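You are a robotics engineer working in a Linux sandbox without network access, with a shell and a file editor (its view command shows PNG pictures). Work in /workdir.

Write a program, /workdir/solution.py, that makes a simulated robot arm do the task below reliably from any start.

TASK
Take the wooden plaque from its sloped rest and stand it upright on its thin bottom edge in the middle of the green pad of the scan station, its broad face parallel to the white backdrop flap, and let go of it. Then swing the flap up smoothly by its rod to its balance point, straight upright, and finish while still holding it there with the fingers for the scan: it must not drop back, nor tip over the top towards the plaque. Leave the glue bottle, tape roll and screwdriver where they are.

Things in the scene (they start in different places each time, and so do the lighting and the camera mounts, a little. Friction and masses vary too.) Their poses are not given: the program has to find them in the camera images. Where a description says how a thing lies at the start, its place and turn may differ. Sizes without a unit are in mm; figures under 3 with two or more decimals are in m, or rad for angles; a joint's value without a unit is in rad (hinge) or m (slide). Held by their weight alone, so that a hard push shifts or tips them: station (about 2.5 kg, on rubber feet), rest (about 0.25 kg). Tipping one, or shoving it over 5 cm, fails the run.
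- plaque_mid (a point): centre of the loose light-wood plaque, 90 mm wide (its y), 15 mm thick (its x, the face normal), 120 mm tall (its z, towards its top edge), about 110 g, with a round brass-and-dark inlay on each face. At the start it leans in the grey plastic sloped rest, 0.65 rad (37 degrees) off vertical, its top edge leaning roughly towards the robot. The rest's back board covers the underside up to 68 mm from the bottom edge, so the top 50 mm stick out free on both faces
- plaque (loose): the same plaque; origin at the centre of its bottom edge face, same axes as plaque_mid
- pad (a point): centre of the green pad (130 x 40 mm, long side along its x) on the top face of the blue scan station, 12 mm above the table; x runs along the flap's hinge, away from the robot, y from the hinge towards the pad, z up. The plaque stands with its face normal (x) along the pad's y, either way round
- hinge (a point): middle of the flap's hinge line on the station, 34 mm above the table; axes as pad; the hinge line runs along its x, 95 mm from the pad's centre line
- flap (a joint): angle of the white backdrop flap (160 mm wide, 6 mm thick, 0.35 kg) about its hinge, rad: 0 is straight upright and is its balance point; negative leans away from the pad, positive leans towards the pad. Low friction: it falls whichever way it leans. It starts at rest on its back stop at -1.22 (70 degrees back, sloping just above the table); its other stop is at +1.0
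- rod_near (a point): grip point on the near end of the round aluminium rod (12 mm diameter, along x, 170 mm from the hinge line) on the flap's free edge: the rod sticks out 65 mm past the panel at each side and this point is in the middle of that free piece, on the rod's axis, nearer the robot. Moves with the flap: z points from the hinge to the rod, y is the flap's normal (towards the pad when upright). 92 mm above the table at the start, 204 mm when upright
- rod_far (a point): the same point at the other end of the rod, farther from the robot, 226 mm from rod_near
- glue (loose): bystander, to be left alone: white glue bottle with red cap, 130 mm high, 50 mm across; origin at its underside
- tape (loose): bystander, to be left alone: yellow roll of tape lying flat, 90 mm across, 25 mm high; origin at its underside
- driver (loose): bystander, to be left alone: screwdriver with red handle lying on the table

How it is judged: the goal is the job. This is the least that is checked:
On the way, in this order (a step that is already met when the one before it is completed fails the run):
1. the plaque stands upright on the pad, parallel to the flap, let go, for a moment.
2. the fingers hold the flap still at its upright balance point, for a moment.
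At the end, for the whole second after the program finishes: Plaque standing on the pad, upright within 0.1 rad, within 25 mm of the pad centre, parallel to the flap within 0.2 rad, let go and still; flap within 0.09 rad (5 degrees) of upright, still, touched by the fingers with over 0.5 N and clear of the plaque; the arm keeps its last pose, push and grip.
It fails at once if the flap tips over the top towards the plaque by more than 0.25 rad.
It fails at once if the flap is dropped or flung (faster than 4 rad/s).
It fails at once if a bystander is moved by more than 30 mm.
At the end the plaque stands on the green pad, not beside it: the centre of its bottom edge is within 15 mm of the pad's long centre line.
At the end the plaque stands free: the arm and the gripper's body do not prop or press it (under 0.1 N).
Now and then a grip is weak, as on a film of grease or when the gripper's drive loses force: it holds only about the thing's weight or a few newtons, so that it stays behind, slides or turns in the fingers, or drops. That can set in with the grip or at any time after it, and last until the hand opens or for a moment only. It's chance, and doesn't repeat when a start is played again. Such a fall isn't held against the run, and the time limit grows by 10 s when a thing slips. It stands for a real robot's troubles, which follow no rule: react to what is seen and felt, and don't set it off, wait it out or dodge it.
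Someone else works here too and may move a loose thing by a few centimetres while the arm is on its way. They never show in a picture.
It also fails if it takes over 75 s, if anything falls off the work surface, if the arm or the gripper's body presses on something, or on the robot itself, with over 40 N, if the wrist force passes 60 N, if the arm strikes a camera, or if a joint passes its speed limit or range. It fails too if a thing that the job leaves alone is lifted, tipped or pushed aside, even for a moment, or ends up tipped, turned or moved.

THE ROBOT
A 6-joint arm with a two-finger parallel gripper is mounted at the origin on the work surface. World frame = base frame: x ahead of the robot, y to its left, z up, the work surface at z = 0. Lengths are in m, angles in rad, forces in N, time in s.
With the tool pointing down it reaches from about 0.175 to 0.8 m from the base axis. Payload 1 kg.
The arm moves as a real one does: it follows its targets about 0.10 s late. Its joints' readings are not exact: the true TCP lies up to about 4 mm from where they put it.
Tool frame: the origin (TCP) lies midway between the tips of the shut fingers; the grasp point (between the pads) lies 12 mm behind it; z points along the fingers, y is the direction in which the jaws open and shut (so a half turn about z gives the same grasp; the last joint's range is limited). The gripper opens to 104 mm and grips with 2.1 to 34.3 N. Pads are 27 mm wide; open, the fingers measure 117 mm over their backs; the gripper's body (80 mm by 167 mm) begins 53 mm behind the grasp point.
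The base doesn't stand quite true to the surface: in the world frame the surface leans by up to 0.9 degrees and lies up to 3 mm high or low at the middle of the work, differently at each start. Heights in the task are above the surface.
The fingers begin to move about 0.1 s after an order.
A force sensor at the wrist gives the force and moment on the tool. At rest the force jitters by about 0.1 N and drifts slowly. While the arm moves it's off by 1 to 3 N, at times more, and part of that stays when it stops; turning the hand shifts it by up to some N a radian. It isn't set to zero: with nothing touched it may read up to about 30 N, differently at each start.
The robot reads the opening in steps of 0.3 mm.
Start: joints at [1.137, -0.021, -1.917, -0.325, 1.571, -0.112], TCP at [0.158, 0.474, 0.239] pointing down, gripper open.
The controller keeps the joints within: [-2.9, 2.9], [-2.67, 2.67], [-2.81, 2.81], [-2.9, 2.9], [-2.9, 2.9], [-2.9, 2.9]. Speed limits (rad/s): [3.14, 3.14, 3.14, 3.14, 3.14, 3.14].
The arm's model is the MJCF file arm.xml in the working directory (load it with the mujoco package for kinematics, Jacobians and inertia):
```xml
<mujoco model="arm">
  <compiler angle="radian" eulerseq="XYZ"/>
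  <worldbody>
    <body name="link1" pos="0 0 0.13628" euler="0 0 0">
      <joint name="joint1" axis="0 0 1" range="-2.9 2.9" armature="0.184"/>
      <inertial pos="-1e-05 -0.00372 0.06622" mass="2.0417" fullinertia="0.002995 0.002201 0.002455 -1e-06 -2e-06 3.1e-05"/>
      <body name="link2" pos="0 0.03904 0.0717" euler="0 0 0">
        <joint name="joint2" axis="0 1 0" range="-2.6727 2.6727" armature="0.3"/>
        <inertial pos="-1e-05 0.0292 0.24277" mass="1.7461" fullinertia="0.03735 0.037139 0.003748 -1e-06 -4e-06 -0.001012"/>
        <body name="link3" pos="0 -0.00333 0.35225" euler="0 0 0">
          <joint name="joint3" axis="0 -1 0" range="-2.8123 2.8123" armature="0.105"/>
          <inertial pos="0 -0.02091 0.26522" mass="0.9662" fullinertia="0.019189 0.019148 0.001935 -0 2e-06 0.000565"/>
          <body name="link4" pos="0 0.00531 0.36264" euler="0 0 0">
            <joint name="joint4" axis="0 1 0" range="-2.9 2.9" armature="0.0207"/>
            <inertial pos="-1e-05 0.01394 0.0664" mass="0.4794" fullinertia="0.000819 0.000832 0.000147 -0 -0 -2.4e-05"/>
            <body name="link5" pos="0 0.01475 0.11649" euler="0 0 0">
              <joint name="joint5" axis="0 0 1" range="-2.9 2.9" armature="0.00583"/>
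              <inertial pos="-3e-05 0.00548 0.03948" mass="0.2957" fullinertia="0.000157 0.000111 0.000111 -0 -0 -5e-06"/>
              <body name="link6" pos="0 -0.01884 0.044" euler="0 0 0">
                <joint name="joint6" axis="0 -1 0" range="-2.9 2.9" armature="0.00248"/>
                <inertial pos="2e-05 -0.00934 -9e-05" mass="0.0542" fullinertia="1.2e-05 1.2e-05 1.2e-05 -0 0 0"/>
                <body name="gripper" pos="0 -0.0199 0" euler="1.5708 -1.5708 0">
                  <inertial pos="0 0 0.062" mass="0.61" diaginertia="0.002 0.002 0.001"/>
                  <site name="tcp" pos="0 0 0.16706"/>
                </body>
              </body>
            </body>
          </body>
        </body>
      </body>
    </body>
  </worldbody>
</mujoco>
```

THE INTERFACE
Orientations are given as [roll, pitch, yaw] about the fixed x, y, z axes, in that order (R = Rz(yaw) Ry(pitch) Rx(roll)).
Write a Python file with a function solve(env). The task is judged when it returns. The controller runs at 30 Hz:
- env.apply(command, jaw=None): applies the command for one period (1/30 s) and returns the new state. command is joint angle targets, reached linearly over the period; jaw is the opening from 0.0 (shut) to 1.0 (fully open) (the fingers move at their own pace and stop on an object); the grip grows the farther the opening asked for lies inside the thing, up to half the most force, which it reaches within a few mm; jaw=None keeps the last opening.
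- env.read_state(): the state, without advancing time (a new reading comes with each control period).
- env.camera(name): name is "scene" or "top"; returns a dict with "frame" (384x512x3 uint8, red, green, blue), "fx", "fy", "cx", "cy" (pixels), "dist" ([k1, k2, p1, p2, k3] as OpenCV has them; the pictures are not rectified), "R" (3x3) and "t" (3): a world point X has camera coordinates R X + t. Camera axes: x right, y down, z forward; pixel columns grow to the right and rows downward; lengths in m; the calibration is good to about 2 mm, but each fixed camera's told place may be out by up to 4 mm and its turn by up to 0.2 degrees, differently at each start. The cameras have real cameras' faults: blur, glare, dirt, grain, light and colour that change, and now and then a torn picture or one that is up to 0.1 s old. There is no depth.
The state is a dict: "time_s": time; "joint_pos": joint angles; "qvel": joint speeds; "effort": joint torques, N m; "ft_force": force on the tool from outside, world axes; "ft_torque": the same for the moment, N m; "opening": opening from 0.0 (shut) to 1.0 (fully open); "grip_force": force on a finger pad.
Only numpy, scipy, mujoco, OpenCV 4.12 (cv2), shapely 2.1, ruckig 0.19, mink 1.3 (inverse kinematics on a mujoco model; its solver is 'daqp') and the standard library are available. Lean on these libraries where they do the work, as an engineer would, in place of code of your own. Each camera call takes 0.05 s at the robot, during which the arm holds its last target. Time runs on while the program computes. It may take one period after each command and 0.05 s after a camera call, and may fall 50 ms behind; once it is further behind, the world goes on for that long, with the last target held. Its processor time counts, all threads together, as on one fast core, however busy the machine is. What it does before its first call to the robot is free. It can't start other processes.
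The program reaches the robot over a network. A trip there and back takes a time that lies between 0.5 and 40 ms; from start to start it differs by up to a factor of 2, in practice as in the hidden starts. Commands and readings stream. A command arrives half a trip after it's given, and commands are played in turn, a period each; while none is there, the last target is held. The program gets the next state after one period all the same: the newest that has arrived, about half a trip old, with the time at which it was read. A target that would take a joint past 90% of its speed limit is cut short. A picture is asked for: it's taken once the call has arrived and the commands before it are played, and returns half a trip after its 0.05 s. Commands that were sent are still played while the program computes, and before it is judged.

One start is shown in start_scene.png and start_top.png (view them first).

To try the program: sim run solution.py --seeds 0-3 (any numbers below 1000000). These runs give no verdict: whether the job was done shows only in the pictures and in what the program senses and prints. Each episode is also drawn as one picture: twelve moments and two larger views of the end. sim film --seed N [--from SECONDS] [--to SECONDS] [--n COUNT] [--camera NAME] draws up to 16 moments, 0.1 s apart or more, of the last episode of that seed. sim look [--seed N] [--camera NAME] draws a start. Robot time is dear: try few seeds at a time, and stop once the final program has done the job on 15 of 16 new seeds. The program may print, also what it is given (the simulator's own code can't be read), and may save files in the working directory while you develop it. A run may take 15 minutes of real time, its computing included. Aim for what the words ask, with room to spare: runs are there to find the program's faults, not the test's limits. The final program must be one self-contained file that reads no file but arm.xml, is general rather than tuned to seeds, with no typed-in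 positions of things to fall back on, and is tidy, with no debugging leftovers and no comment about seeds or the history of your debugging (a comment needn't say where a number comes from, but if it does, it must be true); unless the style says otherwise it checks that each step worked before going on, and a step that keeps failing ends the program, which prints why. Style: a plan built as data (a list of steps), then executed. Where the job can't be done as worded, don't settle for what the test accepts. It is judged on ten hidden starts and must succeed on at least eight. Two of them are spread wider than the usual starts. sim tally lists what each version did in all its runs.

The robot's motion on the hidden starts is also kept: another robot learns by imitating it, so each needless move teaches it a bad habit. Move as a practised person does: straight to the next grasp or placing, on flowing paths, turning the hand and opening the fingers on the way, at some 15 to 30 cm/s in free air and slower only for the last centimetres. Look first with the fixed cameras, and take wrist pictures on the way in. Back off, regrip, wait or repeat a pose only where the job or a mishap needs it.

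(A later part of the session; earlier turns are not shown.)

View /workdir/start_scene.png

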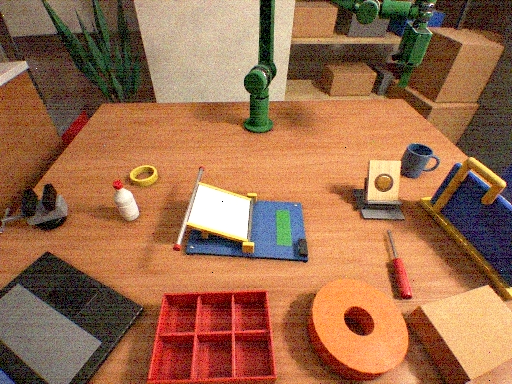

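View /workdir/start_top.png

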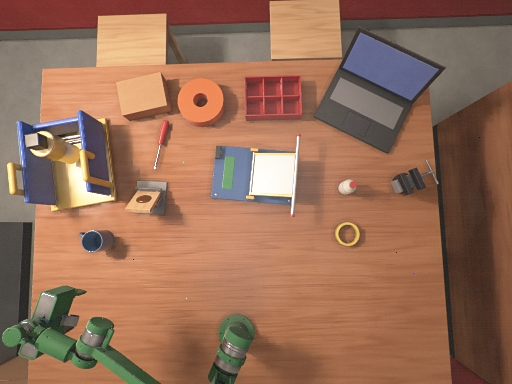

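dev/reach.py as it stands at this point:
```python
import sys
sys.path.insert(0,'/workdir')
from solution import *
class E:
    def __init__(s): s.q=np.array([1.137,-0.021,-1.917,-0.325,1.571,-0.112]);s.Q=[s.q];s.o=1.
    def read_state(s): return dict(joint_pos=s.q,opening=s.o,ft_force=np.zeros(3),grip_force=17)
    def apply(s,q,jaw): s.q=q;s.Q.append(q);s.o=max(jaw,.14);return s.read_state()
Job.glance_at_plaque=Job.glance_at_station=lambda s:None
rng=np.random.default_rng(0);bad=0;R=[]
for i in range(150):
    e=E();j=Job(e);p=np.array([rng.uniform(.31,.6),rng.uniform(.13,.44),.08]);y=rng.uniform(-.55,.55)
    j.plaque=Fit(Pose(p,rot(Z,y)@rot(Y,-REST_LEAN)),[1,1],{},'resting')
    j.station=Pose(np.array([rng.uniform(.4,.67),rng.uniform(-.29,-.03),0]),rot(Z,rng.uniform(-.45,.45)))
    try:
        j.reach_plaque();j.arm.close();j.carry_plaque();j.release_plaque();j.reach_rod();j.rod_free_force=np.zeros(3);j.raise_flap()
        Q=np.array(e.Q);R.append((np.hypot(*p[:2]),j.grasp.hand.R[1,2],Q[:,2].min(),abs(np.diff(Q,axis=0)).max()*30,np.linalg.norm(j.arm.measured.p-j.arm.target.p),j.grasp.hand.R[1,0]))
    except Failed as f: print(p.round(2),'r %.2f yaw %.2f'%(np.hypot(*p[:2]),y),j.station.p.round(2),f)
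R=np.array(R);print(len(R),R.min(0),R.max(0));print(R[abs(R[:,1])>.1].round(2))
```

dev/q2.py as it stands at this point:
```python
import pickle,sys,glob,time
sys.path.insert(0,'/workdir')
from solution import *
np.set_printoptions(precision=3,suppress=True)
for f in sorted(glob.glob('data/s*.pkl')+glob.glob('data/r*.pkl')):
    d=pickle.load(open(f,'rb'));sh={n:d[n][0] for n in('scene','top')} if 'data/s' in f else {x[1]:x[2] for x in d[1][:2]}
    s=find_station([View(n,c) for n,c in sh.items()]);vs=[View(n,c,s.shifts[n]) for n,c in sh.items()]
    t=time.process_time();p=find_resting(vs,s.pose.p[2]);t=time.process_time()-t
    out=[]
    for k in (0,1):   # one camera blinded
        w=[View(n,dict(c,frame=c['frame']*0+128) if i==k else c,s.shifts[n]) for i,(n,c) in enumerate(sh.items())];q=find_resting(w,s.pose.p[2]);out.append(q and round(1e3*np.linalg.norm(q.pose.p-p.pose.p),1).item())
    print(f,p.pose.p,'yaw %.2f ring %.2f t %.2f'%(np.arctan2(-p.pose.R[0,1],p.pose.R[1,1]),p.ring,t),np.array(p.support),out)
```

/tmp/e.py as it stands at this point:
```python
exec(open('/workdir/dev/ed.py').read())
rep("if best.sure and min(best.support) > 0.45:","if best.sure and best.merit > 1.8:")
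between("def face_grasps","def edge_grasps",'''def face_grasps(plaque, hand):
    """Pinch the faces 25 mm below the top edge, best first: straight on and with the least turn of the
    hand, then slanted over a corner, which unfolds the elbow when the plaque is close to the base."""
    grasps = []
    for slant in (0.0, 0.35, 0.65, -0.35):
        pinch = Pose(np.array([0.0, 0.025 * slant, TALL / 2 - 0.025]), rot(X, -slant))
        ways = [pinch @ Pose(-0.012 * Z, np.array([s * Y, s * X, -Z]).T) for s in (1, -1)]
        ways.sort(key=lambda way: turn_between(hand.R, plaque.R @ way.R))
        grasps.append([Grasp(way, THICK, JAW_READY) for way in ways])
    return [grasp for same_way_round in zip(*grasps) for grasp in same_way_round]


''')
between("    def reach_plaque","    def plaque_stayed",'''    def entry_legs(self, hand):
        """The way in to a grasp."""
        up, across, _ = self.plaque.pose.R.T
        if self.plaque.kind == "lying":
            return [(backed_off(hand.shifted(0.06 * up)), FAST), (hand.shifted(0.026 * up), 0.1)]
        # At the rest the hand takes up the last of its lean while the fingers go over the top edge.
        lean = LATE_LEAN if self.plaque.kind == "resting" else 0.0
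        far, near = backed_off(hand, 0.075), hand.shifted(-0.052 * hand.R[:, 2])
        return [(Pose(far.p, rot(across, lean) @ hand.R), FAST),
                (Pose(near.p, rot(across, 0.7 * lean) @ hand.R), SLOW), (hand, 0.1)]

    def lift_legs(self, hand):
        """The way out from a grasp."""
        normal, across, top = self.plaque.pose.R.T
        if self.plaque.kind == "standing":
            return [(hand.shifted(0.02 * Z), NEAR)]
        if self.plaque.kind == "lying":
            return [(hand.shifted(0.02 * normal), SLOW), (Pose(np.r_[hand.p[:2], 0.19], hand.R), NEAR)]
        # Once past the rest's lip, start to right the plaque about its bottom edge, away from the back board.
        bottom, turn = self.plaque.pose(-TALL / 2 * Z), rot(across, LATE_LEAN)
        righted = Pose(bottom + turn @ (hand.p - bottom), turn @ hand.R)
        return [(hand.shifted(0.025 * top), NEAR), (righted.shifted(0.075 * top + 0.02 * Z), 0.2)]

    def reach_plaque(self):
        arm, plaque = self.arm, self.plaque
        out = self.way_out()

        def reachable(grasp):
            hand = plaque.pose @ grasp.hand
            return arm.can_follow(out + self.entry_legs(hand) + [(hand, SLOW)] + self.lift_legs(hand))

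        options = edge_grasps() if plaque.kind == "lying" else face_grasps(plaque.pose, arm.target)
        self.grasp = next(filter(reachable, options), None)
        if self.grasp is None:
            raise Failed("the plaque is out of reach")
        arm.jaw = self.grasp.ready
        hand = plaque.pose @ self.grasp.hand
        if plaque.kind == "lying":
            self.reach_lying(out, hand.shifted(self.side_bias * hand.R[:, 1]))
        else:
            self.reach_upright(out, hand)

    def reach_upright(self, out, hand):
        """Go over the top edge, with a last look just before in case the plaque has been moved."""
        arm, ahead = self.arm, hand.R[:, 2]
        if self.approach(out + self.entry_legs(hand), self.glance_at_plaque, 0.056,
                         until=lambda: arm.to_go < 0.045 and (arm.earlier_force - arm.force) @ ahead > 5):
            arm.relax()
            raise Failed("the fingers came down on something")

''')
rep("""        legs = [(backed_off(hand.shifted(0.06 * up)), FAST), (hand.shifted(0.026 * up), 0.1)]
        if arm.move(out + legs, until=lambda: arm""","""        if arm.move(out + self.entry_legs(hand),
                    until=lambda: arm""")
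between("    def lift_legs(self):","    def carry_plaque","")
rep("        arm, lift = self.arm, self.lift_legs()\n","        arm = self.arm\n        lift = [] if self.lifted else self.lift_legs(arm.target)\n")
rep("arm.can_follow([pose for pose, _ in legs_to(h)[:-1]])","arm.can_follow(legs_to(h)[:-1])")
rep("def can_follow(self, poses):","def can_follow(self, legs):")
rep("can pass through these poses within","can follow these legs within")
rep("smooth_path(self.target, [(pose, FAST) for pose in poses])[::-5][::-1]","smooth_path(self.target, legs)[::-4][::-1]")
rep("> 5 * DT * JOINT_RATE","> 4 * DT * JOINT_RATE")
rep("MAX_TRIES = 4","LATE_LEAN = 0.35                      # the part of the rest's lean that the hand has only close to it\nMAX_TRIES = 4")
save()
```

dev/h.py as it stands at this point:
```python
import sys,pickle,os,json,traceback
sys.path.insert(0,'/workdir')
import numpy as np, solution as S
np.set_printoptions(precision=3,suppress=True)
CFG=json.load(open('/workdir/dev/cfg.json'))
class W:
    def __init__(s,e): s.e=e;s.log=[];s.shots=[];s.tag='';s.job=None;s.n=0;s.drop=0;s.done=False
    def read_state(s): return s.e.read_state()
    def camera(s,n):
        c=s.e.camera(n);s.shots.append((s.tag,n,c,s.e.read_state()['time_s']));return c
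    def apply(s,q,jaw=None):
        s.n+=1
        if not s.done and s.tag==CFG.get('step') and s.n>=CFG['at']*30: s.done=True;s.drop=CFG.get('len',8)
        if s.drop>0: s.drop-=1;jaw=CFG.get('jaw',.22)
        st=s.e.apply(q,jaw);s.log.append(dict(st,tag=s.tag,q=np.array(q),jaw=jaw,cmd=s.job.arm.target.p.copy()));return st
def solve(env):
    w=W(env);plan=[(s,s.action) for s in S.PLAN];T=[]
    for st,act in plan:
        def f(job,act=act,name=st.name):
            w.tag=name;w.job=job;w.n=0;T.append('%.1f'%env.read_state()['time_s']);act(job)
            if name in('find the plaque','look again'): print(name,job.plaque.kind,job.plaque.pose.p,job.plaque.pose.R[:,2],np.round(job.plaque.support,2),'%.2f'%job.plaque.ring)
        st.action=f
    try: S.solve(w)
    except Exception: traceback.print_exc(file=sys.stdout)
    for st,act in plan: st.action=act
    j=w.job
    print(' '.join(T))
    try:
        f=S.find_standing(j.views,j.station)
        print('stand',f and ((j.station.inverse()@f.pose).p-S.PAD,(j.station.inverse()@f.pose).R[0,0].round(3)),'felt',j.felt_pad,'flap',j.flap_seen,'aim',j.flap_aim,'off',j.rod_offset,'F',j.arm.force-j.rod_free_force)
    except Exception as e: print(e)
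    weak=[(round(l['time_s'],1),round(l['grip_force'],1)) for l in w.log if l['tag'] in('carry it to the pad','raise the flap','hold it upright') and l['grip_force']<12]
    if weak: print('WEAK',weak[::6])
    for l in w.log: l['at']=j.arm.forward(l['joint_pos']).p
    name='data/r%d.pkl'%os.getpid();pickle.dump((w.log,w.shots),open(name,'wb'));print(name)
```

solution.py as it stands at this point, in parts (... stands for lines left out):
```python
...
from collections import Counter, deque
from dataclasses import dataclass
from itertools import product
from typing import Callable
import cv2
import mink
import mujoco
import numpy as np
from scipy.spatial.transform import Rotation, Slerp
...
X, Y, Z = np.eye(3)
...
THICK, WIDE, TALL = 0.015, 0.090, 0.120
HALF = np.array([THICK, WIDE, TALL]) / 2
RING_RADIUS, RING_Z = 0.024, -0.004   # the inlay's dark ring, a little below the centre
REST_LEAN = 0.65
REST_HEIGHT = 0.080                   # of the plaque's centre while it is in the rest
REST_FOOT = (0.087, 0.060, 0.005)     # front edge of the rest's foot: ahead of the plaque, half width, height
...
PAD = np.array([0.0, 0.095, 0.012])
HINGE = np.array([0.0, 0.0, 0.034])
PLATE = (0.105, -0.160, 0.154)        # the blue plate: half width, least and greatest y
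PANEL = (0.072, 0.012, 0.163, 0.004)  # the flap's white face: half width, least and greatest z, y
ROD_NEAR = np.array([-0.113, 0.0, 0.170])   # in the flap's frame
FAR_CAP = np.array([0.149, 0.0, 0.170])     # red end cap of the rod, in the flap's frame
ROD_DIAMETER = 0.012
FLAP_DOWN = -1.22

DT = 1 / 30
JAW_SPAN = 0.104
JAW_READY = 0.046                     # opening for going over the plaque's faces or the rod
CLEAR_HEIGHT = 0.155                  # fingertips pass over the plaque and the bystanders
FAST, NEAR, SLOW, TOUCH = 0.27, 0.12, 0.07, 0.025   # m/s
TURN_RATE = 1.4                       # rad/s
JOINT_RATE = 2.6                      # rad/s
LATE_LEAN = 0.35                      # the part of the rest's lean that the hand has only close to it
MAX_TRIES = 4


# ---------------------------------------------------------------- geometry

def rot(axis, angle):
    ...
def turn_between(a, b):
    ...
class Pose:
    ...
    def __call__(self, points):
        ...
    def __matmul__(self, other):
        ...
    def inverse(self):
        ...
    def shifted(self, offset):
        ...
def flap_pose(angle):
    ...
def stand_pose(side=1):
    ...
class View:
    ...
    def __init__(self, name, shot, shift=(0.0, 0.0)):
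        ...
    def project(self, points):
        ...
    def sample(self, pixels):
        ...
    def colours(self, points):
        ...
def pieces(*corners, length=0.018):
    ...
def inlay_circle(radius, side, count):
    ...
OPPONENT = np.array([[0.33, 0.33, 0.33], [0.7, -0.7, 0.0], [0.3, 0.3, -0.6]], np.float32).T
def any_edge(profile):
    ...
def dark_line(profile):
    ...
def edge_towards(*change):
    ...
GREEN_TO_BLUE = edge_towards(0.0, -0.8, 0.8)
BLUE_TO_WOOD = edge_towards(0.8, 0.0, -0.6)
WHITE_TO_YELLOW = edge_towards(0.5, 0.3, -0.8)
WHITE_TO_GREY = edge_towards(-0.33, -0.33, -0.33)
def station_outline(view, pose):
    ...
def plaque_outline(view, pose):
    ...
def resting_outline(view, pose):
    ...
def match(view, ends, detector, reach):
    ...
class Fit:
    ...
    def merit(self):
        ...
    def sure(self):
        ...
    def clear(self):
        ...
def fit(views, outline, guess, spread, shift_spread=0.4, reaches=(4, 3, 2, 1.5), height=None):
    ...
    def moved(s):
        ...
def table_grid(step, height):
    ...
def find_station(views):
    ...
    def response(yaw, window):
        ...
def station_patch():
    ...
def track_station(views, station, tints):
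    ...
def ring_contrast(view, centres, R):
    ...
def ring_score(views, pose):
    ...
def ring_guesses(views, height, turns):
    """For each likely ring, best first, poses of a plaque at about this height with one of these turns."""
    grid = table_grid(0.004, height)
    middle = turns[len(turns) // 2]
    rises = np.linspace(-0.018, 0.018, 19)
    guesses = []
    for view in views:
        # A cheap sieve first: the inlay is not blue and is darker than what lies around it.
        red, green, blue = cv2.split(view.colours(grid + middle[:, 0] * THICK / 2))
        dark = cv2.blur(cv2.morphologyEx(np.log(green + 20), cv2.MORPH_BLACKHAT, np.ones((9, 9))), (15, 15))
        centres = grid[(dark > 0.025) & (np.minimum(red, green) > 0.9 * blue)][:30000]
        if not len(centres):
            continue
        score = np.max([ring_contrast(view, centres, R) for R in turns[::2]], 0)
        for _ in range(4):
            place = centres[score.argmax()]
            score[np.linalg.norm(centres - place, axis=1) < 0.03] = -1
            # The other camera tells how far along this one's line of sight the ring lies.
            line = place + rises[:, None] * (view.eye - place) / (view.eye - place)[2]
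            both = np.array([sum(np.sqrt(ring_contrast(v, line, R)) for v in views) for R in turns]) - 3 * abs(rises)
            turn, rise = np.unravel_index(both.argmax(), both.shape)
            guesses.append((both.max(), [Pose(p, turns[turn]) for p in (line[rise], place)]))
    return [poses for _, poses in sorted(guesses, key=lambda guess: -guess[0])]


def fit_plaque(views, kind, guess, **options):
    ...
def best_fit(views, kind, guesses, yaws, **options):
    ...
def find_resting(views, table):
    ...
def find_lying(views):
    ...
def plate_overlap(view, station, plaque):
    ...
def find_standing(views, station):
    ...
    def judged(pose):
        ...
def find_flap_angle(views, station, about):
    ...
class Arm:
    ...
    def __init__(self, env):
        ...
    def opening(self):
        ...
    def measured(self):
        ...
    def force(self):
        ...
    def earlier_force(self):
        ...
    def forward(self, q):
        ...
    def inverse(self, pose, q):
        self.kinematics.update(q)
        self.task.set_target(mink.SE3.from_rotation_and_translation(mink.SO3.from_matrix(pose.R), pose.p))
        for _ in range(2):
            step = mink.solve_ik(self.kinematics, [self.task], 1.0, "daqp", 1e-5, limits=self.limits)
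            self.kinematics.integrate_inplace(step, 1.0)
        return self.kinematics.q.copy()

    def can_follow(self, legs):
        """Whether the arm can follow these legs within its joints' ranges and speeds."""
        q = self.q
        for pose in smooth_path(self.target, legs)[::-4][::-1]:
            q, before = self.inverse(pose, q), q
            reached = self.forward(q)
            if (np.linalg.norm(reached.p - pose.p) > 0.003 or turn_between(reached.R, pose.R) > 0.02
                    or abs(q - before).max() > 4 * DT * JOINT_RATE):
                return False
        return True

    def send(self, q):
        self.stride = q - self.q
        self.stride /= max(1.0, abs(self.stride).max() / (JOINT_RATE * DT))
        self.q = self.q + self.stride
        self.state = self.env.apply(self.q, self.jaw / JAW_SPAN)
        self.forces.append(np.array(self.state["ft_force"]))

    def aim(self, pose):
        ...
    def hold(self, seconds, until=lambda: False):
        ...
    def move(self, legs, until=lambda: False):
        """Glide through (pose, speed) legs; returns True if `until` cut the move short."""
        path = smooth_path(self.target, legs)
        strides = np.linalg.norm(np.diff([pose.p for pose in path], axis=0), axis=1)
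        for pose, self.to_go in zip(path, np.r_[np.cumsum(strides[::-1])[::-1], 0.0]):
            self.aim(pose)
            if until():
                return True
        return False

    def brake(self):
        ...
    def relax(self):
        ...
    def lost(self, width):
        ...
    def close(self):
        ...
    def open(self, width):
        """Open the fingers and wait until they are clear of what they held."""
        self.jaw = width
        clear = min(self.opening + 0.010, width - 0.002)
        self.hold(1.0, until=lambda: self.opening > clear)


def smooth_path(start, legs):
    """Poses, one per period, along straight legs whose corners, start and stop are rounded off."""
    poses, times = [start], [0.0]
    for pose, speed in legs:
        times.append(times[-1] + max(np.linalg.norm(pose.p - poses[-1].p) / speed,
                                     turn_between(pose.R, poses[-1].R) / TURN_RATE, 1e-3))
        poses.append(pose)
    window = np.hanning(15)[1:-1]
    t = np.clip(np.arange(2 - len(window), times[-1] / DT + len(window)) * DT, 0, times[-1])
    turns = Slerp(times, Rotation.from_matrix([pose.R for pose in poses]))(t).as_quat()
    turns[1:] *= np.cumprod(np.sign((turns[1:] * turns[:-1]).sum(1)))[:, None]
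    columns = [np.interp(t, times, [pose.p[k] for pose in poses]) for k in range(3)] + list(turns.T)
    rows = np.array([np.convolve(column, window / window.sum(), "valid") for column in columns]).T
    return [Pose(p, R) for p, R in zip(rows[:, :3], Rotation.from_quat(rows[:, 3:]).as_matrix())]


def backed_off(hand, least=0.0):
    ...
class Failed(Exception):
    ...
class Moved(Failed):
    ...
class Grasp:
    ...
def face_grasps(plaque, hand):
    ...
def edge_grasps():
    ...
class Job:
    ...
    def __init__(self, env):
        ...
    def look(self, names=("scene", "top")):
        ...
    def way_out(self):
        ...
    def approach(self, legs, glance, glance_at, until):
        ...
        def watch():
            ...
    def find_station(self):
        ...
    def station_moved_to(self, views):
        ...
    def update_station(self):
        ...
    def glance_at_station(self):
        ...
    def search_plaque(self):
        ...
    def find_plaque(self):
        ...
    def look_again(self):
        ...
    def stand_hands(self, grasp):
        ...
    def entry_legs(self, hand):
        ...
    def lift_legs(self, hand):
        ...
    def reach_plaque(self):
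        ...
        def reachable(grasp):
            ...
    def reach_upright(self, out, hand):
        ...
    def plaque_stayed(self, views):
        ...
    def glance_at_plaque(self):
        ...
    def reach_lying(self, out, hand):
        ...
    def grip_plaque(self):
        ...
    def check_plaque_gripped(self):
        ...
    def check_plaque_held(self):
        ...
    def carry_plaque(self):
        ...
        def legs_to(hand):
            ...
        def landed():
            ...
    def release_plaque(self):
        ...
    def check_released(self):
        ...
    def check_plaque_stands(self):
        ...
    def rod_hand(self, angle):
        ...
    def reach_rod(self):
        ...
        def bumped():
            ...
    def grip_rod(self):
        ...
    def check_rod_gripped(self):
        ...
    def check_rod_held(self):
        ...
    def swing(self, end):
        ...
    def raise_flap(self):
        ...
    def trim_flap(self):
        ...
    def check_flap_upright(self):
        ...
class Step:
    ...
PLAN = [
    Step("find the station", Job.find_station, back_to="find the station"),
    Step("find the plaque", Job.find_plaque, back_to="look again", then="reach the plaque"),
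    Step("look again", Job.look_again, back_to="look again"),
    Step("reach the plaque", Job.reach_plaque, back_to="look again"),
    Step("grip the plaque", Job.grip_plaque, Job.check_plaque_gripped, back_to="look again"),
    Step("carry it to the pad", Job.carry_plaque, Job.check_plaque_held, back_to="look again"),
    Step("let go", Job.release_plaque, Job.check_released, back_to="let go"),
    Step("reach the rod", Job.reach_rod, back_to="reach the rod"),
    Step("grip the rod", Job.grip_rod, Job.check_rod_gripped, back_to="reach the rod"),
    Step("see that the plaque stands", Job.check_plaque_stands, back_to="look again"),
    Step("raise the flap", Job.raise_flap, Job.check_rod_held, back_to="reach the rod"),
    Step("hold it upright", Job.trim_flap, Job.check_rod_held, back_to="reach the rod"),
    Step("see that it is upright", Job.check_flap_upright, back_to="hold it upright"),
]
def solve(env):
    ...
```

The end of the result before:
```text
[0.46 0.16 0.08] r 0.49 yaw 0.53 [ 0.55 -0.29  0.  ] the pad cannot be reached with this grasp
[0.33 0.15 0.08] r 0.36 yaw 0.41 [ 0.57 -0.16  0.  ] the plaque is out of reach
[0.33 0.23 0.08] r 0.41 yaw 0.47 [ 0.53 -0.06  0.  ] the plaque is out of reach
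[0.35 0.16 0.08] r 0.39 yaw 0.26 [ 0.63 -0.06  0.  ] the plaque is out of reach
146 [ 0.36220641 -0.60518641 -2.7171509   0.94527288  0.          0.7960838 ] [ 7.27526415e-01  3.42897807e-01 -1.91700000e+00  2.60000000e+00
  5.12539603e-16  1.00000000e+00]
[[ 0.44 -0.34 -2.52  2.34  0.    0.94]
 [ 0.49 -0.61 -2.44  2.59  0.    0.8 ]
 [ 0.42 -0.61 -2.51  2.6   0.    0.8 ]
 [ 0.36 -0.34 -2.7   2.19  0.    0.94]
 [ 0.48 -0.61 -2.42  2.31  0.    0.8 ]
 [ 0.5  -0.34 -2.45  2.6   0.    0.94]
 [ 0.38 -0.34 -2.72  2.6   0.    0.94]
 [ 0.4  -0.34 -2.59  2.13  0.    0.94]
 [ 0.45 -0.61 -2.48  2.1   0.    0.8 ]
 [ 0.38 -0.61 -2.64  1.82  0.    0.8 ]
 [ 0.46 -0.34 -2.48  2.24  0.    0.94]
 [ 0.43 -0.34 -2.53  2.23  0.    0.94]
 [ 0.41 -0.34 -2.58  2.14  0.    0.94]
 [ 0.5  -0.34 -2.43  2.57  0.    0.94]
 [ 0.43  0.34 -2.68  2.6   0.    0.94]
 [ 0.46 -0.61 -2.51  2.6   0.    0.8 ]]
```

```bash
cd /workdir; export OMP_NUM_THREADS=1 OPENBLAS_NUM_THREADS=1; cat > /tmp/e.py <<'E'
exec(open('/workdir/dev/ed.py').read())
between("    def can_follow","    def send",'''    def slowdown(self, legs):
        """By how much these legs must be slowed to keep the joints' speeds easy; infinite if out of reach."""
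        q, peak = self.q, 0.0
        for pose in smooth_path(self.target, legs)[::-4][::-1]:
            q, before = self.inverse(pose, q), q
            reached = self.forward(q)
            if np.linalg.norm(reached.p - pose.p) > 0.003 or turn_between(reached.R, pose.R) > 0.02:
                return np.inf
            peak = max(peak, abs(q - before).max() / (4 * DT))
        return max(1.0, peak / EASY_JOINT_RATE)

    def can_follow(self, legs):
        return self.slowdown(legs) <= MAX_SLOWDOWN

''')
rep("        path = smooth_path(self.target, legs)\n        strides","        path = smooth_path(self.target, legs, min(self.slowdown(legs), MAX_SLOWDOWN))\n        strides")
rep("def smooth_path(start, legs):","def smooth_path(start, legs, slowdown=1.0):")
between("        times.append(","        poses.append",'''        times.append(times[-1] + slowdown * max(np.linalg.norm(pose.p - poses[-1].p) / speed,
                                                turn_between(pose.R, poses[-1].R) / TURN_RATE, 1e-3))
''')
rep("JOINT_RATE = 2.6                      # rad/s\n","EASY_JOINT_RATE, MAX_JOINT_RATE = 2.1, 2.6   # rad/s\nMAX_SLOWDOWN = 2.0\n")
rep("(JOINT_RATE * DT)","(MAX_JOINT_RATE * DT)")
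save()
E
python /tmp/e.py; python dev/reach.py; awk 'length>120' solution.py; rm data/r*; echo '{}' > dev/cfg.json; sim run dev/h.py --seeds 202; cat > dev/h3.py <<'E'
import sys
sys.path.insert(0,'/workdir');sys.path.insert(0,'/workdir/dev')
import solution as S, h
fg=S.face_grasps
def solve(env):
    S.face_grasps=lambda p,a: fg(p,a)[2:]
    h.solve(env)
E
sim run dev/h3.py --seeds 46; sim tally | tail -3; sim film --seed 202 --from 2.4 --to 5.4 --n 16
```

```text
[0.33 0.15 0.08] r 0.36 yaw 0.41 [ 0.57 -0.16  0.  ] the plaque is out of reach
149 [ 0.36220641 -0.34289781 -2.7623      0.94527288  0.          0.93937271] [ 7.27526415e-01  0.00000000e+00 -1.91700000e+00  2.45246039e+00
  5.12539603e-16  1.00000000e+00]
[[ 0.36 -0.34 -2.7   2.15  0.    0.94]
 [ 0.38 -0.34 -2.72  2.29  0.    0.94]
 [ 0.38 -0.34 -2.74  2.31  0.    0.94]
 [ 0.41 -0.34 -2.73  2.36  0.    0.94]
 [ 0.39 -0.34 -2.76  2.42  0.    0.94]]
seed 202: ran (16.45 s, 1.32 s of it while the program computed)
  peaks (forces smoothed over 0.04 s; joint_speed as a share of its limit): {'wrist_N': 6.64, 'joint_speed': 0.74}
  printed:
    find the plaque resting [0.392 0.173 0.079] [-0.578 -0.15   0.802] [0.71 0.68] 0.63
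    Done: the plaque stands on the pad and the flap is held upright.
    0.0 0.2 1.4 4.0 4.4 9.1 9.3 11.9 12.2 12.2 14.7 15.2
    stand (array([0.005, 0.001, 0.06 ]), np.float64(-0.035)) felt True flap 0.012498470957763989 aim 0.0 off [ 0.001 -0.002  0.006] F [ 6.059 -0.639 -0.959]
    data/r17842.pkl
seed 202 drawn, picture: /workdir/pics/film_76_202.png
1 run
seed 46: ran (14.42 s, 0.82 s of it while the program computed)
  peaks (forces smoothed over 0.04 s; joint_speed as a share of its limit): {'wrist_N': 8.55, 'joint_speed': 0.6}
  printed:
    find the plaque resting [0.471 0.267 0.077] [-0.584 -0.126  0.802] [0.75 0.64] 0.54
    Done: the plaque stands on the pad and the flap is held upright.
    0.0 0.2 0.9 3.4 3.8 7.0 7.2 9.9 10.2 10.2 12.6 13.1
    stand (array([0.005, 0.004, 0.06 ]), np.float64(0.004)) felt True flap 0.010140346160972882 aim 0.0 off [ 0.002 -0.001  0.005] F [ 4.452 -0.547 -3.617]
    data/r18956.pkl
seed 46 drawn, picture: /workdir/pics/film_77_46.png
1 run
version 7, solution.py: 9 runs, on seeds 111,200-207; peak wrist force 10 N, highest fall 0 mm, largest shift of a thing to be left alone 4 mm
version 8, dev/h3.py: 1 runs, on seeds 46; peak wrist force 9 N, highest fall 0 mm, largest shift of a thing to be left alone 0 mm
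The program as it stands hasn't run.
picture: /workdir/pics/part_19_202.png
```

View /workdir/pics/part_19_202.png

```bash
cd /workdir; export OMP_NUM_THREADS=1 OPENBLAS_NUM_THREADS=1; cat > dev/q3.py <<'E'
import pickle,sys,glob
sys.path.insert(0,'/workdir')
from solution import *
for f in sorted(glob.glob('data/s*.pkl')):
    d=pickle.load(open(f,'rb'));vs=[View(n,d[n][0]) for n in('scene','top')];p=find_resting(vs,0).pose;o=[]
    grid=table_grid(.004,p.p[2]);k=np.linalg.norm(grid-p.p,axis=2)<.003
    for v in vs:
        r,g,b=cv2.split(v.colours(grid+p.R[:,0]*THICK/2));dark=cv2.blur(cv2.morphologyEx(np.log(g+20),cv2.MORPH_BLACKHAT,np.ones((9,9))),(15,15));w=np.minimum(r,g)>.9*b
        o.append((int((w&(dark>.025)).sum()),int((w&(dark>dark[k].min())).sum())))
    print(f,o)
E
python dev/q3.py
```

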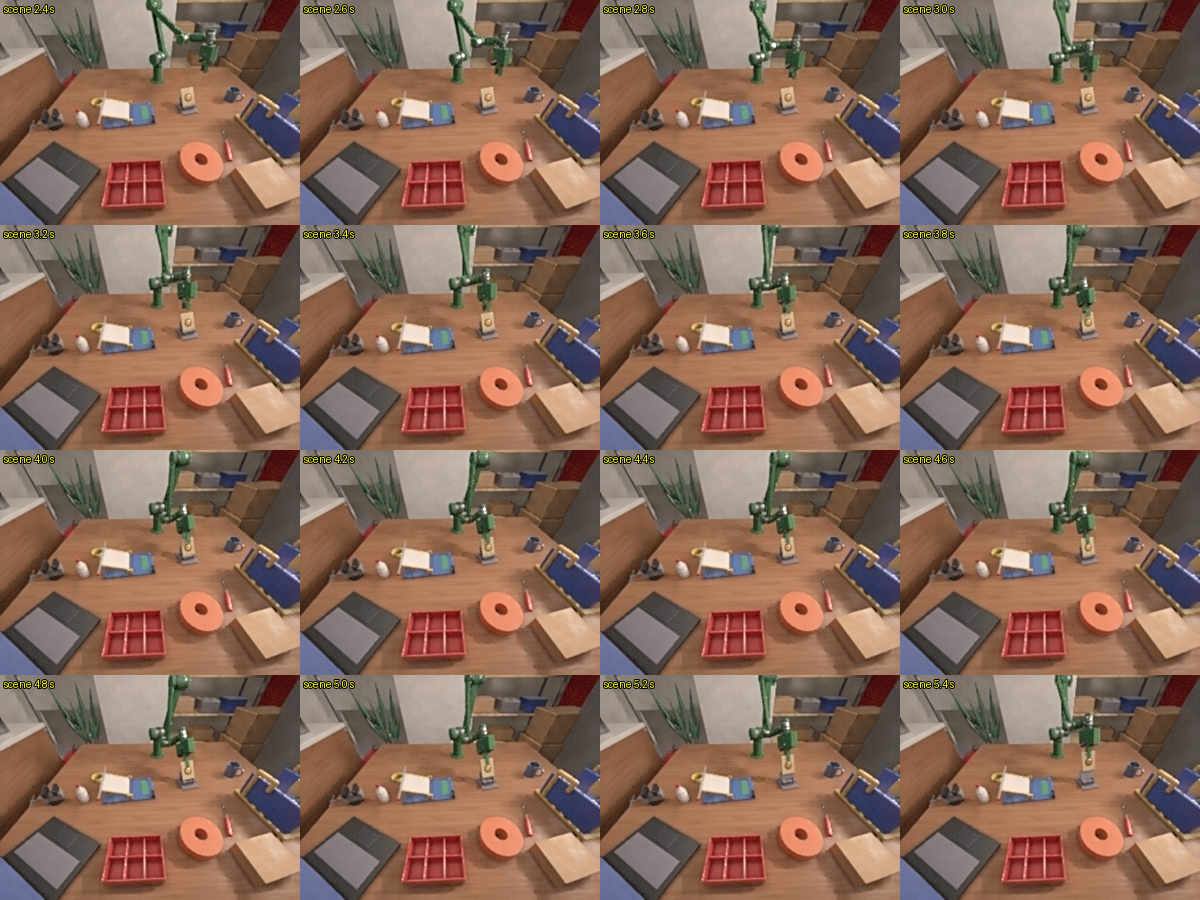

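```text
data/s0.pkl [(25548, 1061), (13357, 336)]
data/s1.pkl [(14419, 1239), (18000, 165)]
data/s10.pkl [(14918, 1173), (17188, 180)]
data/s11.pkl [(17887, 1498), (7501, 32)]
data/s111.pkl [(16858, 213), (16239, 560)]
data/s12.pkl [(12794, 2162), (20780, 330)]
data/s13.pkl [(15226, 1469), (32296, 90)]
data/s14.pkl [(38763, 4603), (18218, 302)]
data/s15.pkl [(13885, 600), (16785, 378)]
data/s16.pkl [(9457, 218), (35650, 1715)]
data/s17.pkl [(14400, 2931), (16695, 354)]
data/s18.pkl [(15203, 2181), (17329, 1422)]
data/s19.pkl [(17041, 1207), (15019, 104)]
data/s2.pkl [(15947, 1208), (38030, 203)]
data/s20.pkl [(16663, 2098), (17067, 138)]
data/s202.pkl [(26608, 304), (43315, 162)]
data/s204.pkl [(16947, 1733), (29456, 67)]
data/s21.pkl [(7162, 302), (18238, 31)]
data/s3.pkl [(16217, 2441), (19236, 68)]
```

```bash
cd /workdir; export OMP_NUM_THREADS=1 OPENBLAS_NUM_THREADS=1; cat > /tmp/e.py <<'E'
exec(open('/workdir/dev/ed.py').read())
between("        centres = grid[(dark","        score = np.max","""        rank = np.argsort(-dark * (np.minimum(red, green) > 0.9 * blue), axis=None)
        centres = grid.reshape(-1, 3)[rank[:8000]]
""")
save()
E
python /tmp/e.py; python dev/q2.py | cut -c1-120; echo '{"step":"carry it to the pad","at":1.7}' > dev/cfg.json; sim run dev/h.py --seeds 47; md5sum solution.py
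```

```text
data/r17842.pkl [0.392 0.173 0.079] yaw 0.25 ring 0.63 t 0.35 [0.712 0.682] [2.2, 5.8]
data/r18956.pkl [0.471 0.267 0.077] yaw 0.22 ring 0.54 t 0.35 [0.749 0.64 ] [2.3, 2.4]
data/s0.pkl [0.503 0.341 0.089] yaw 0.19 ring 0.59 t 0.32 [0.672 0.567] [5.8, 11.0]
data/s1.pkl [0.441 0.215 0.08 ] yaw -0.02 ring 0.71 t 0.34 [0.718 0.711] [2.2, 6.5]
data/s10.pkl [0.427 0.252 0.084] yaw 0.25 ring 0.66 t 0.34 [0.706 0.662] [4.3, 9.5]
data/s11.pkl [0.435 0.212 0.077] yaw -0.21 ring 0.62 t 0.34 [0.799 0.611] [0.7, 8.4]
data/s111.pkl [0.503 0.332 0.08 ] yaw 0.34 ring 0.55 t 0.31 [0.745 0.617] [0.1, 2.0]
data/s12.pkl [0.521 0.257 0.078] yaw -0.22 ring 0.62 t 0.32 [0.81  0.691] [2.1, 2.9]
data/s13.pkl [0.442 0.279 0.082] yaw -0.29 ring 0.60 t 0.31 [0.731 0.553] [2.5, 11.2]
data/s14.pkl [0.443 0.214 0.081] yaw 0.18 ring 0.65 t 0.32 [0.798 0.691] [0.3, 1.1]
data/s15.pkl [0.506 0.247 0.083] yaw -0.04 ring 0.56 t 0.32 [0.702 0.576] [4.0, 7.8]
data/s16.pkl [0.477 0.292 0.08 ] yaw 0.26 ring 0.58 t 0.33 [0.742 0.615] [0.4, 2.5]
data/s17.pkl [0.478 0.313 0.084] yaw 0.09 ring 0.63 t 0.31 [0.548 0.582] [4.3, 13.2]
data/s18.pkl [0.435 0.219 0.08 ] yaw 0.09 ring 0.57 t 0.31 [0.732 0.658] [0.6, 3.0]
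data/s19.pkl [0.473 0.223 0.082] yaw 0.07 ring 0.63 t 0.31 [0.699 0.444] [2.9, 8.9]
data/s2.pkl [0.481 0.32  0.084] yaw -0.26 ring 0.72 t 0.39 [0.601 0.699] [6.4, 15.9]
data/s20.pkl [0.439 0.258 0.077] yaw 0.36 ring 0.56 t 0.35 [0.771 0.555] [3.1, 2.1]
data/s202.pkl [0.392 0.173 0.079] yaw 0.25 ring 0.63 t 0.34 [0.712 0.682] [2.2, 5.8]
data/s204.pkl [0.4   0.193 0.083] yaw -0.12 ring 0.67 t 0.33 [0.598 0.593] [3.2, 10.1]
data/s21.pkl [0.409 0.219 0.083] yaw -0.17 ring 0.70 t 0.34 [0.412 0.553] [0.2, 1.2]
data/s3.pkl [0.404 0.362 0.08 ] yaw -0.19 ring 0.68 t 0.33 [0.639 0.698] [1.5, 9.1]
seed 47: ran (28.1 s, 1.93 s of it while the program computed)
  peaks (forces smoothed over 0.04 s; joint_speed as a share of its limit): {'wrist_N': 6.98, 'joint_speed': 0.72}
  printed:
    find the plaque resting [0.489 0.157 0.08 ] [-0.575 -0.156  0.803] [0.54 0.57] 0.60
    'carry it to the pad': the plaque has slipped out of the fingers. Going on from 'look again'.
    look again lying [0.577 0.025 0.013] [ 0.69  -0.72   0.072] [0.66 0.8 ] 0.80
    Done: the plaque stands on the pad and the flap is held upright.
    0.0 0.2 0.5 3.5 3.8 6.2 10.1 15.2 15.5 20.4 20.6 23.6 23.9 23.9 26.3 26.8
    stand (array([0.002, 0.004, 0.06 ]), np.float64(-0.012)) felt True flap -0.0012548651726310663 aim 0.0 off [ 0.001 -0.004  0.004] F [-0.765 -0.465  5.528]
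    WEAK [(5.6, 0.0), (5.8, 0.0), (6.0, 0.0)]
    data/r21000.pkl
seed 47 drawn, picture: /workdir/pics/film_78_47.png
1 run
b7efb73def8dc9ad53e4e08c7ca8fdaa  solution.py
```

```bash
cd /workdir; sim run solution.py --seeds 300-307 | grep -v -e drawn -e printed
```

```text
seed 300: ran (19.43 s, 0.79 s of it while the program computed)
  peaks (forces smoothed over 0.04 s; joint_speed as a share of its limit): {'wrist_N': 10.99, 'joint_speed': 0.69}; upsets: ['station was moved 15 mm at 10.2 s']
    'carry it to the pad': the plaque has slipped out of the fingers. Going on from 'look again'.
    'carry it to the pad': the station has been moved. Going on from 'carry it to the pad'.
    Done: the plaque stands on the pad and the flap is held upright.
seed 301: ran (14.42 s, 0.41 s of it while the program computed)
  peaks (forces smoothed over 0.04 s; joint_speed as a share of its limit): {'wrist_N': 6.42, 'joint_speed': 0.61}; upsets: ['station was moved 23 mm at 5.2 s']
    'carry it to the pad': the station has been moved. Going on from 'carry it to the pad'.
    Done: the plaque stands on the pad and the flap is held upright.
seed 302: ran (15.22 s, 0.43 s of it while the program computed)
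  peaks (forces smoothed over 0.04 s; joint_speed as a share of its limit): {'wrist_N': 7.55, 'joint_speed': 0.68}; upsets: ['station was moved 35 mm at 5.6 s']
    'carry it to the pad': the station has been moved. Going on from 'carry it to the pad'.
    Done: the plaque stands on the pad and the flap is held upright.
seed 303: ran (15.6 s, 0.43 s of it while the program computed)
  peaks (forces smoothed over 0.04 s; joint_speed as a share of its limit): {'wrist_N': 7.49, 'joint_speed': 0.69}
    Done: the plaque stands on the pad and the flap is held upright.
seed 304: ran (13.78 s, 0.38 s of it while the program computed)
  peaks (forces smoothed over 0.04 s; joint_speed as a share of its limit): {'wrist_N': 7.52, 'joint_speed': 0.65}
    Done: the plaque stands on the pad and the flap is held upright.
seed 305: ran (14.01 s, 0.37 s of it while the program computed)
  peaks (forces smoothed over 0.04 s; joint_speed as a share of its limit): {'wrist_N': 9.58, 'joint_speed': 0.67}; upsets: ['station was moved 32 mm at 4.5 s']
    'carry it to the pad': the station has been moved. Going on from 'carry it to the pad'.
    Done: the plaque stands on the pad and the flap is held upright.
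seed 306: ran (14.48 s, 0.43 s of it while the program computed)
  peaks (forces smoothed over 0.04 s; joint_speed as a share of its limit): {'wrist_N': 6.29, 'joint_speed': 0.55}; upsets: ['station was moved 31 mm at 5.0 s']
    'carry it to the pad': the station has been moved. Going on from 'carry it to the pad'.
    Done: the plaque stands on the pad and the flap is held upright.
seed 307: ran (13.83 s, 0.2 s of it while the program computed)
  peaks (forces smoothed over 0.04 s; joint_speed as a share of its limit): {'wrist_N': 7.39, 'joint_speed': 0.69}
    Done: the plaque stands on the pad and the flap is held upright.
8 run
```

```bash
cd /workdir; sim run solution.py --seeds 308-315 | grep -v -e drawn -e printed; sim tally | tail -3; md5sum solution.py; grep -n -i -E 'seed|debug|pickle|open\(' solution.py; python - <<'E'
import cv2,glob,numpy as np
T=[]
for s in range(300,316):
    im=cv2.imread(glob.glob(f'pics/film_*_{s}.png')[0])
    t=np.hstack([im[800:1010,130:470],im[770:980,730:1070]]);cv2.putText(t,str(s),(4,18),0,.6,(0,255,255),2);T.append(t)
for k in (0,1): cv2.imwrite(f'pics/end{k}.png',cv2.resize(np.vstack([np.hstack(T[i:i+2]) for i in range(8*k,8*k+8,2)]),None,fx=1.4,fy=1.4))
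E
```

View /workdir/pics/end0.png

View /workdir/pics/end1.png

```text
seed 308: ran (14.24 s, 0.42 s of it while the program computed)
  peaks (forces smoothed over 0.04 s; joint_speed as a share of its limit): {'wrist_N': 9.62, 'joint_speed': 0.68}; upsets: ['station was moved 21 mm at 4.8 s']
    'carry it to the pad': the station has been moved. Going on from 'carry it to the pad'.
    Done: the plaque stands on the pad and the flap is held upright.
seed 309: ran (13.87 s, 0.42 s of it while the program computed)
  peaks (forces smoothed over 0.04 s; joint_speed as a share of its limit): {'wrist_N': 9.67, 'joint_speed': 0.66}
    Done: the plaque stands on the pad and the flap is held upright.
seed 310: ran (14.25 s, 0.39 s of it while the program computed)
  peaks (forces smoothed over 0.04 s; joint_speed as a share of its limit): {'wrist_N': 7.43, 'joint_speed': 0.71}
    Done: the plaque stands on the pad and the flap is held upright.
seed 311: ran (13.77 s, 0.44 s of it while the program computed)
  peaks (forces smoothed over 0.04 s; joint_speed as a share of its limit): {'wrist_N': 6.93, 'joint_speed': 0.57}
    Done: the plaque stands on the pad and the flap is held upright.
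seed 312: ran (16.05 s, 0.24 s of it while the program computed)
  peaks (forces smoothed over 0.04 s; joint_speed as a share of its limit): {'wrist_N': 8.09, 'joint_speed': 0.73}; upsets: ['station was moved 31 mm at 6.5 s']
    'carry it to the pad': the station has been moved. Going on from 'carry it to the pad'.
    Done: the plaque stands on the pad and the flap is held upright.
seed 313: ran (14.94 s, 0.46 s of it while the program computed)
  peaks (forces smoothed over 0.04 s; joint_speed as a share of its limit): {'wrist_N': 6.42, 'joint_speed': 0.69}; upsets: ['station was moved 16 mm at 5.4 s']
    'carry it to the pad': the station has been moved. Going on from 'carry it to the pad'.
    Done: the plaque stands on the pad and the flap is held upright.
seed 314: ran (13.86 s, 0.4 s of it while the program computed)
  peaks (forces smoothed over 0.04 s; joint_speed as a share of its limit): {'wrist_N': 9.19, 'joint_speed': 0.65}; upsets: ['station was moved 18 mm at 4.9 s']
    'carry it to the pad': the station has been moved. Going on from 'carry it to the pad'.
    Done: the plaque stands on the pad and the flap is held upright.
seed 315: ran (14.14 s, 0.61 s of it while the program computed)
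  peaks (forces smoothed over 0.04 s; joint_speed as a share of its limit): {'wrist_N': 7.77, 'joint_speed': 0.68}
    Done: the plaque stands on the pad and the flap is held upright.
8 run
version 7, solution.py: 9 runs, on seeds 111,200-207; peak wrist force 10 N, highest fall 0 mm, largest shift of a thing to be left alone 4 mm
version 8, dev/h3.py: 1 runs, on seeds 46; peak wrist force 9 N, highest fall 0 mm, largest shift of a thing to be left alone 0 mm
version 9, solution.py as it stands: 16 runs, on seeds 300-315; peak wrist force 11 N, highest fall 0 mm, largest shift of a thing to be left alone 3 mm
b7efb73def8dc9ad53e4e08c7ca8fdaa  solution.py
593:    def open(self, width):
746:        arm.open(max(arm.jaw, self.grasp.ready if self.grasp else JAW_READY))
918:        self.arm.open(self.grasp.ready)
948:            arm.open(JAW_READY)
```

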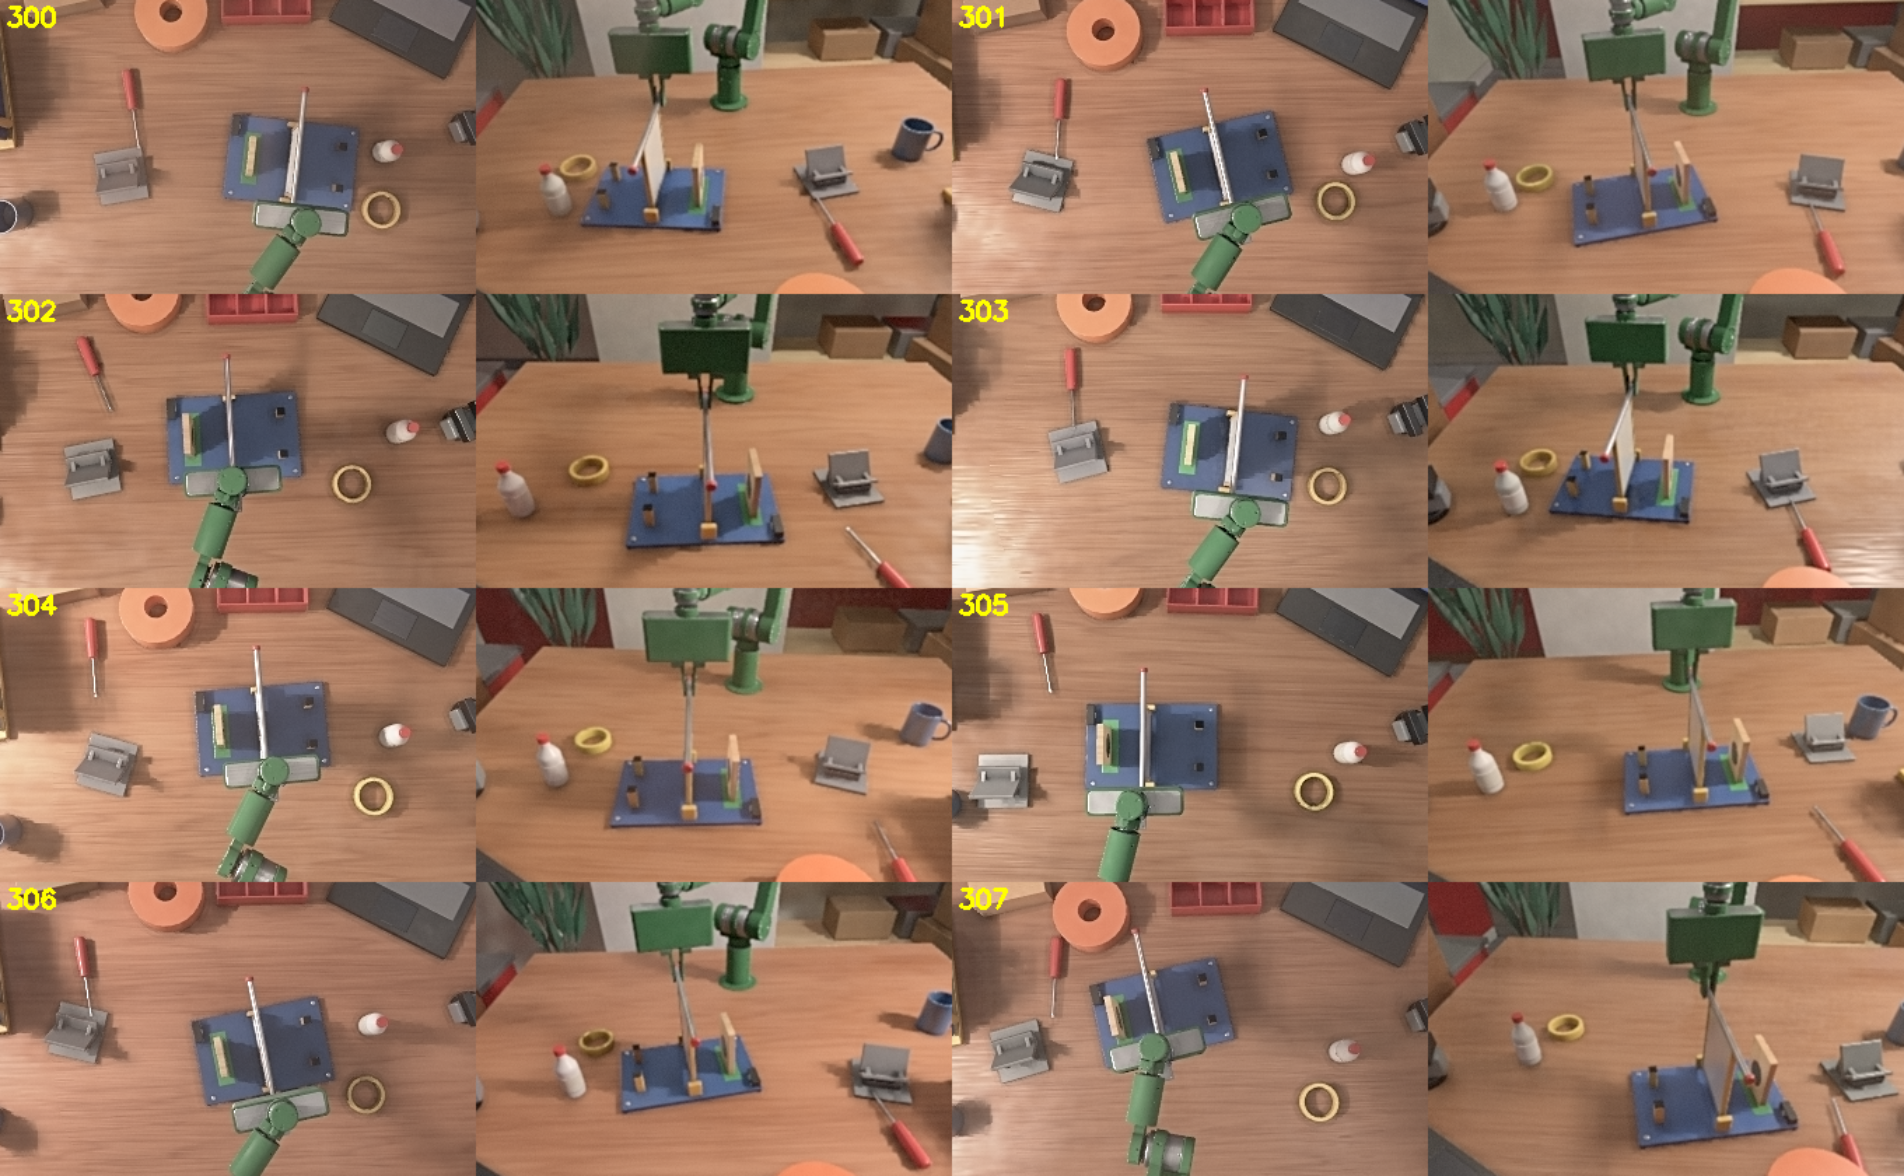

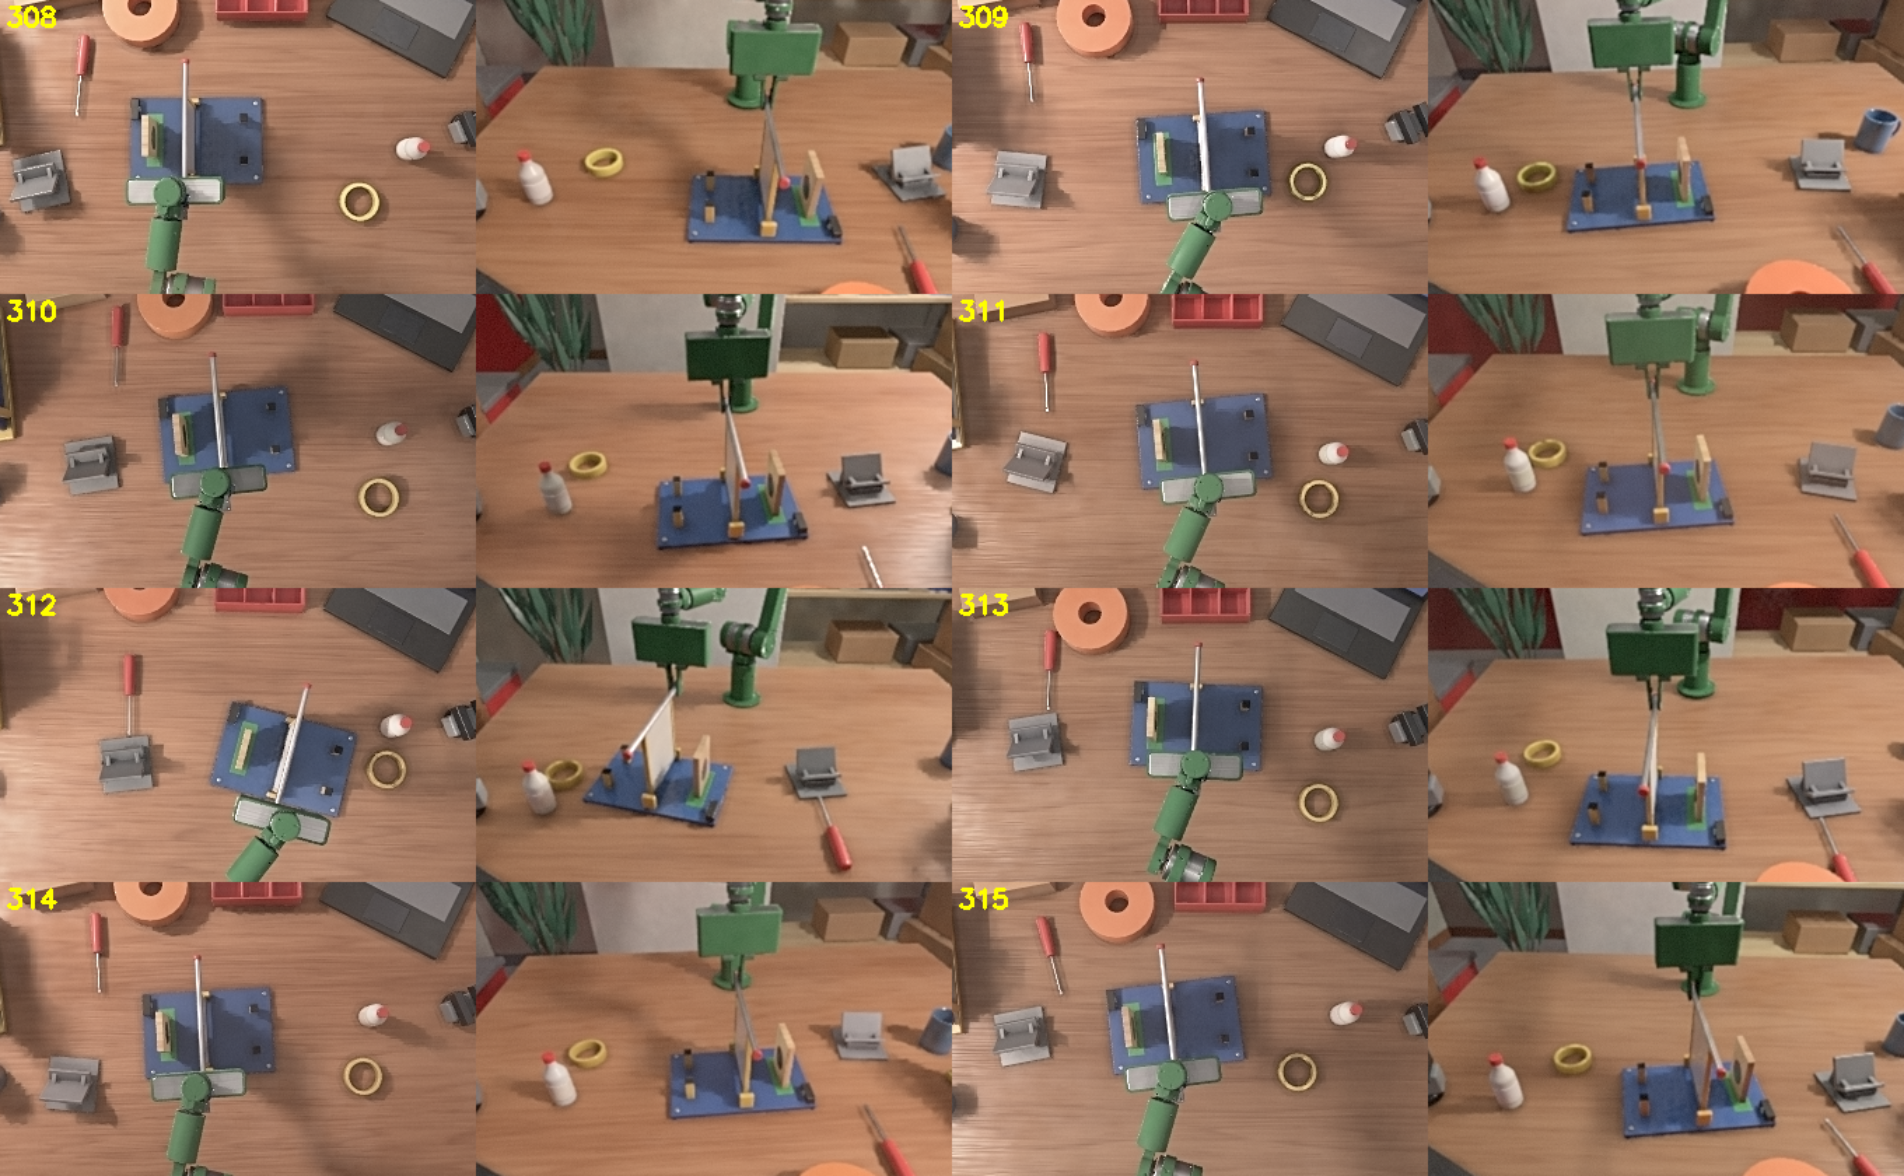

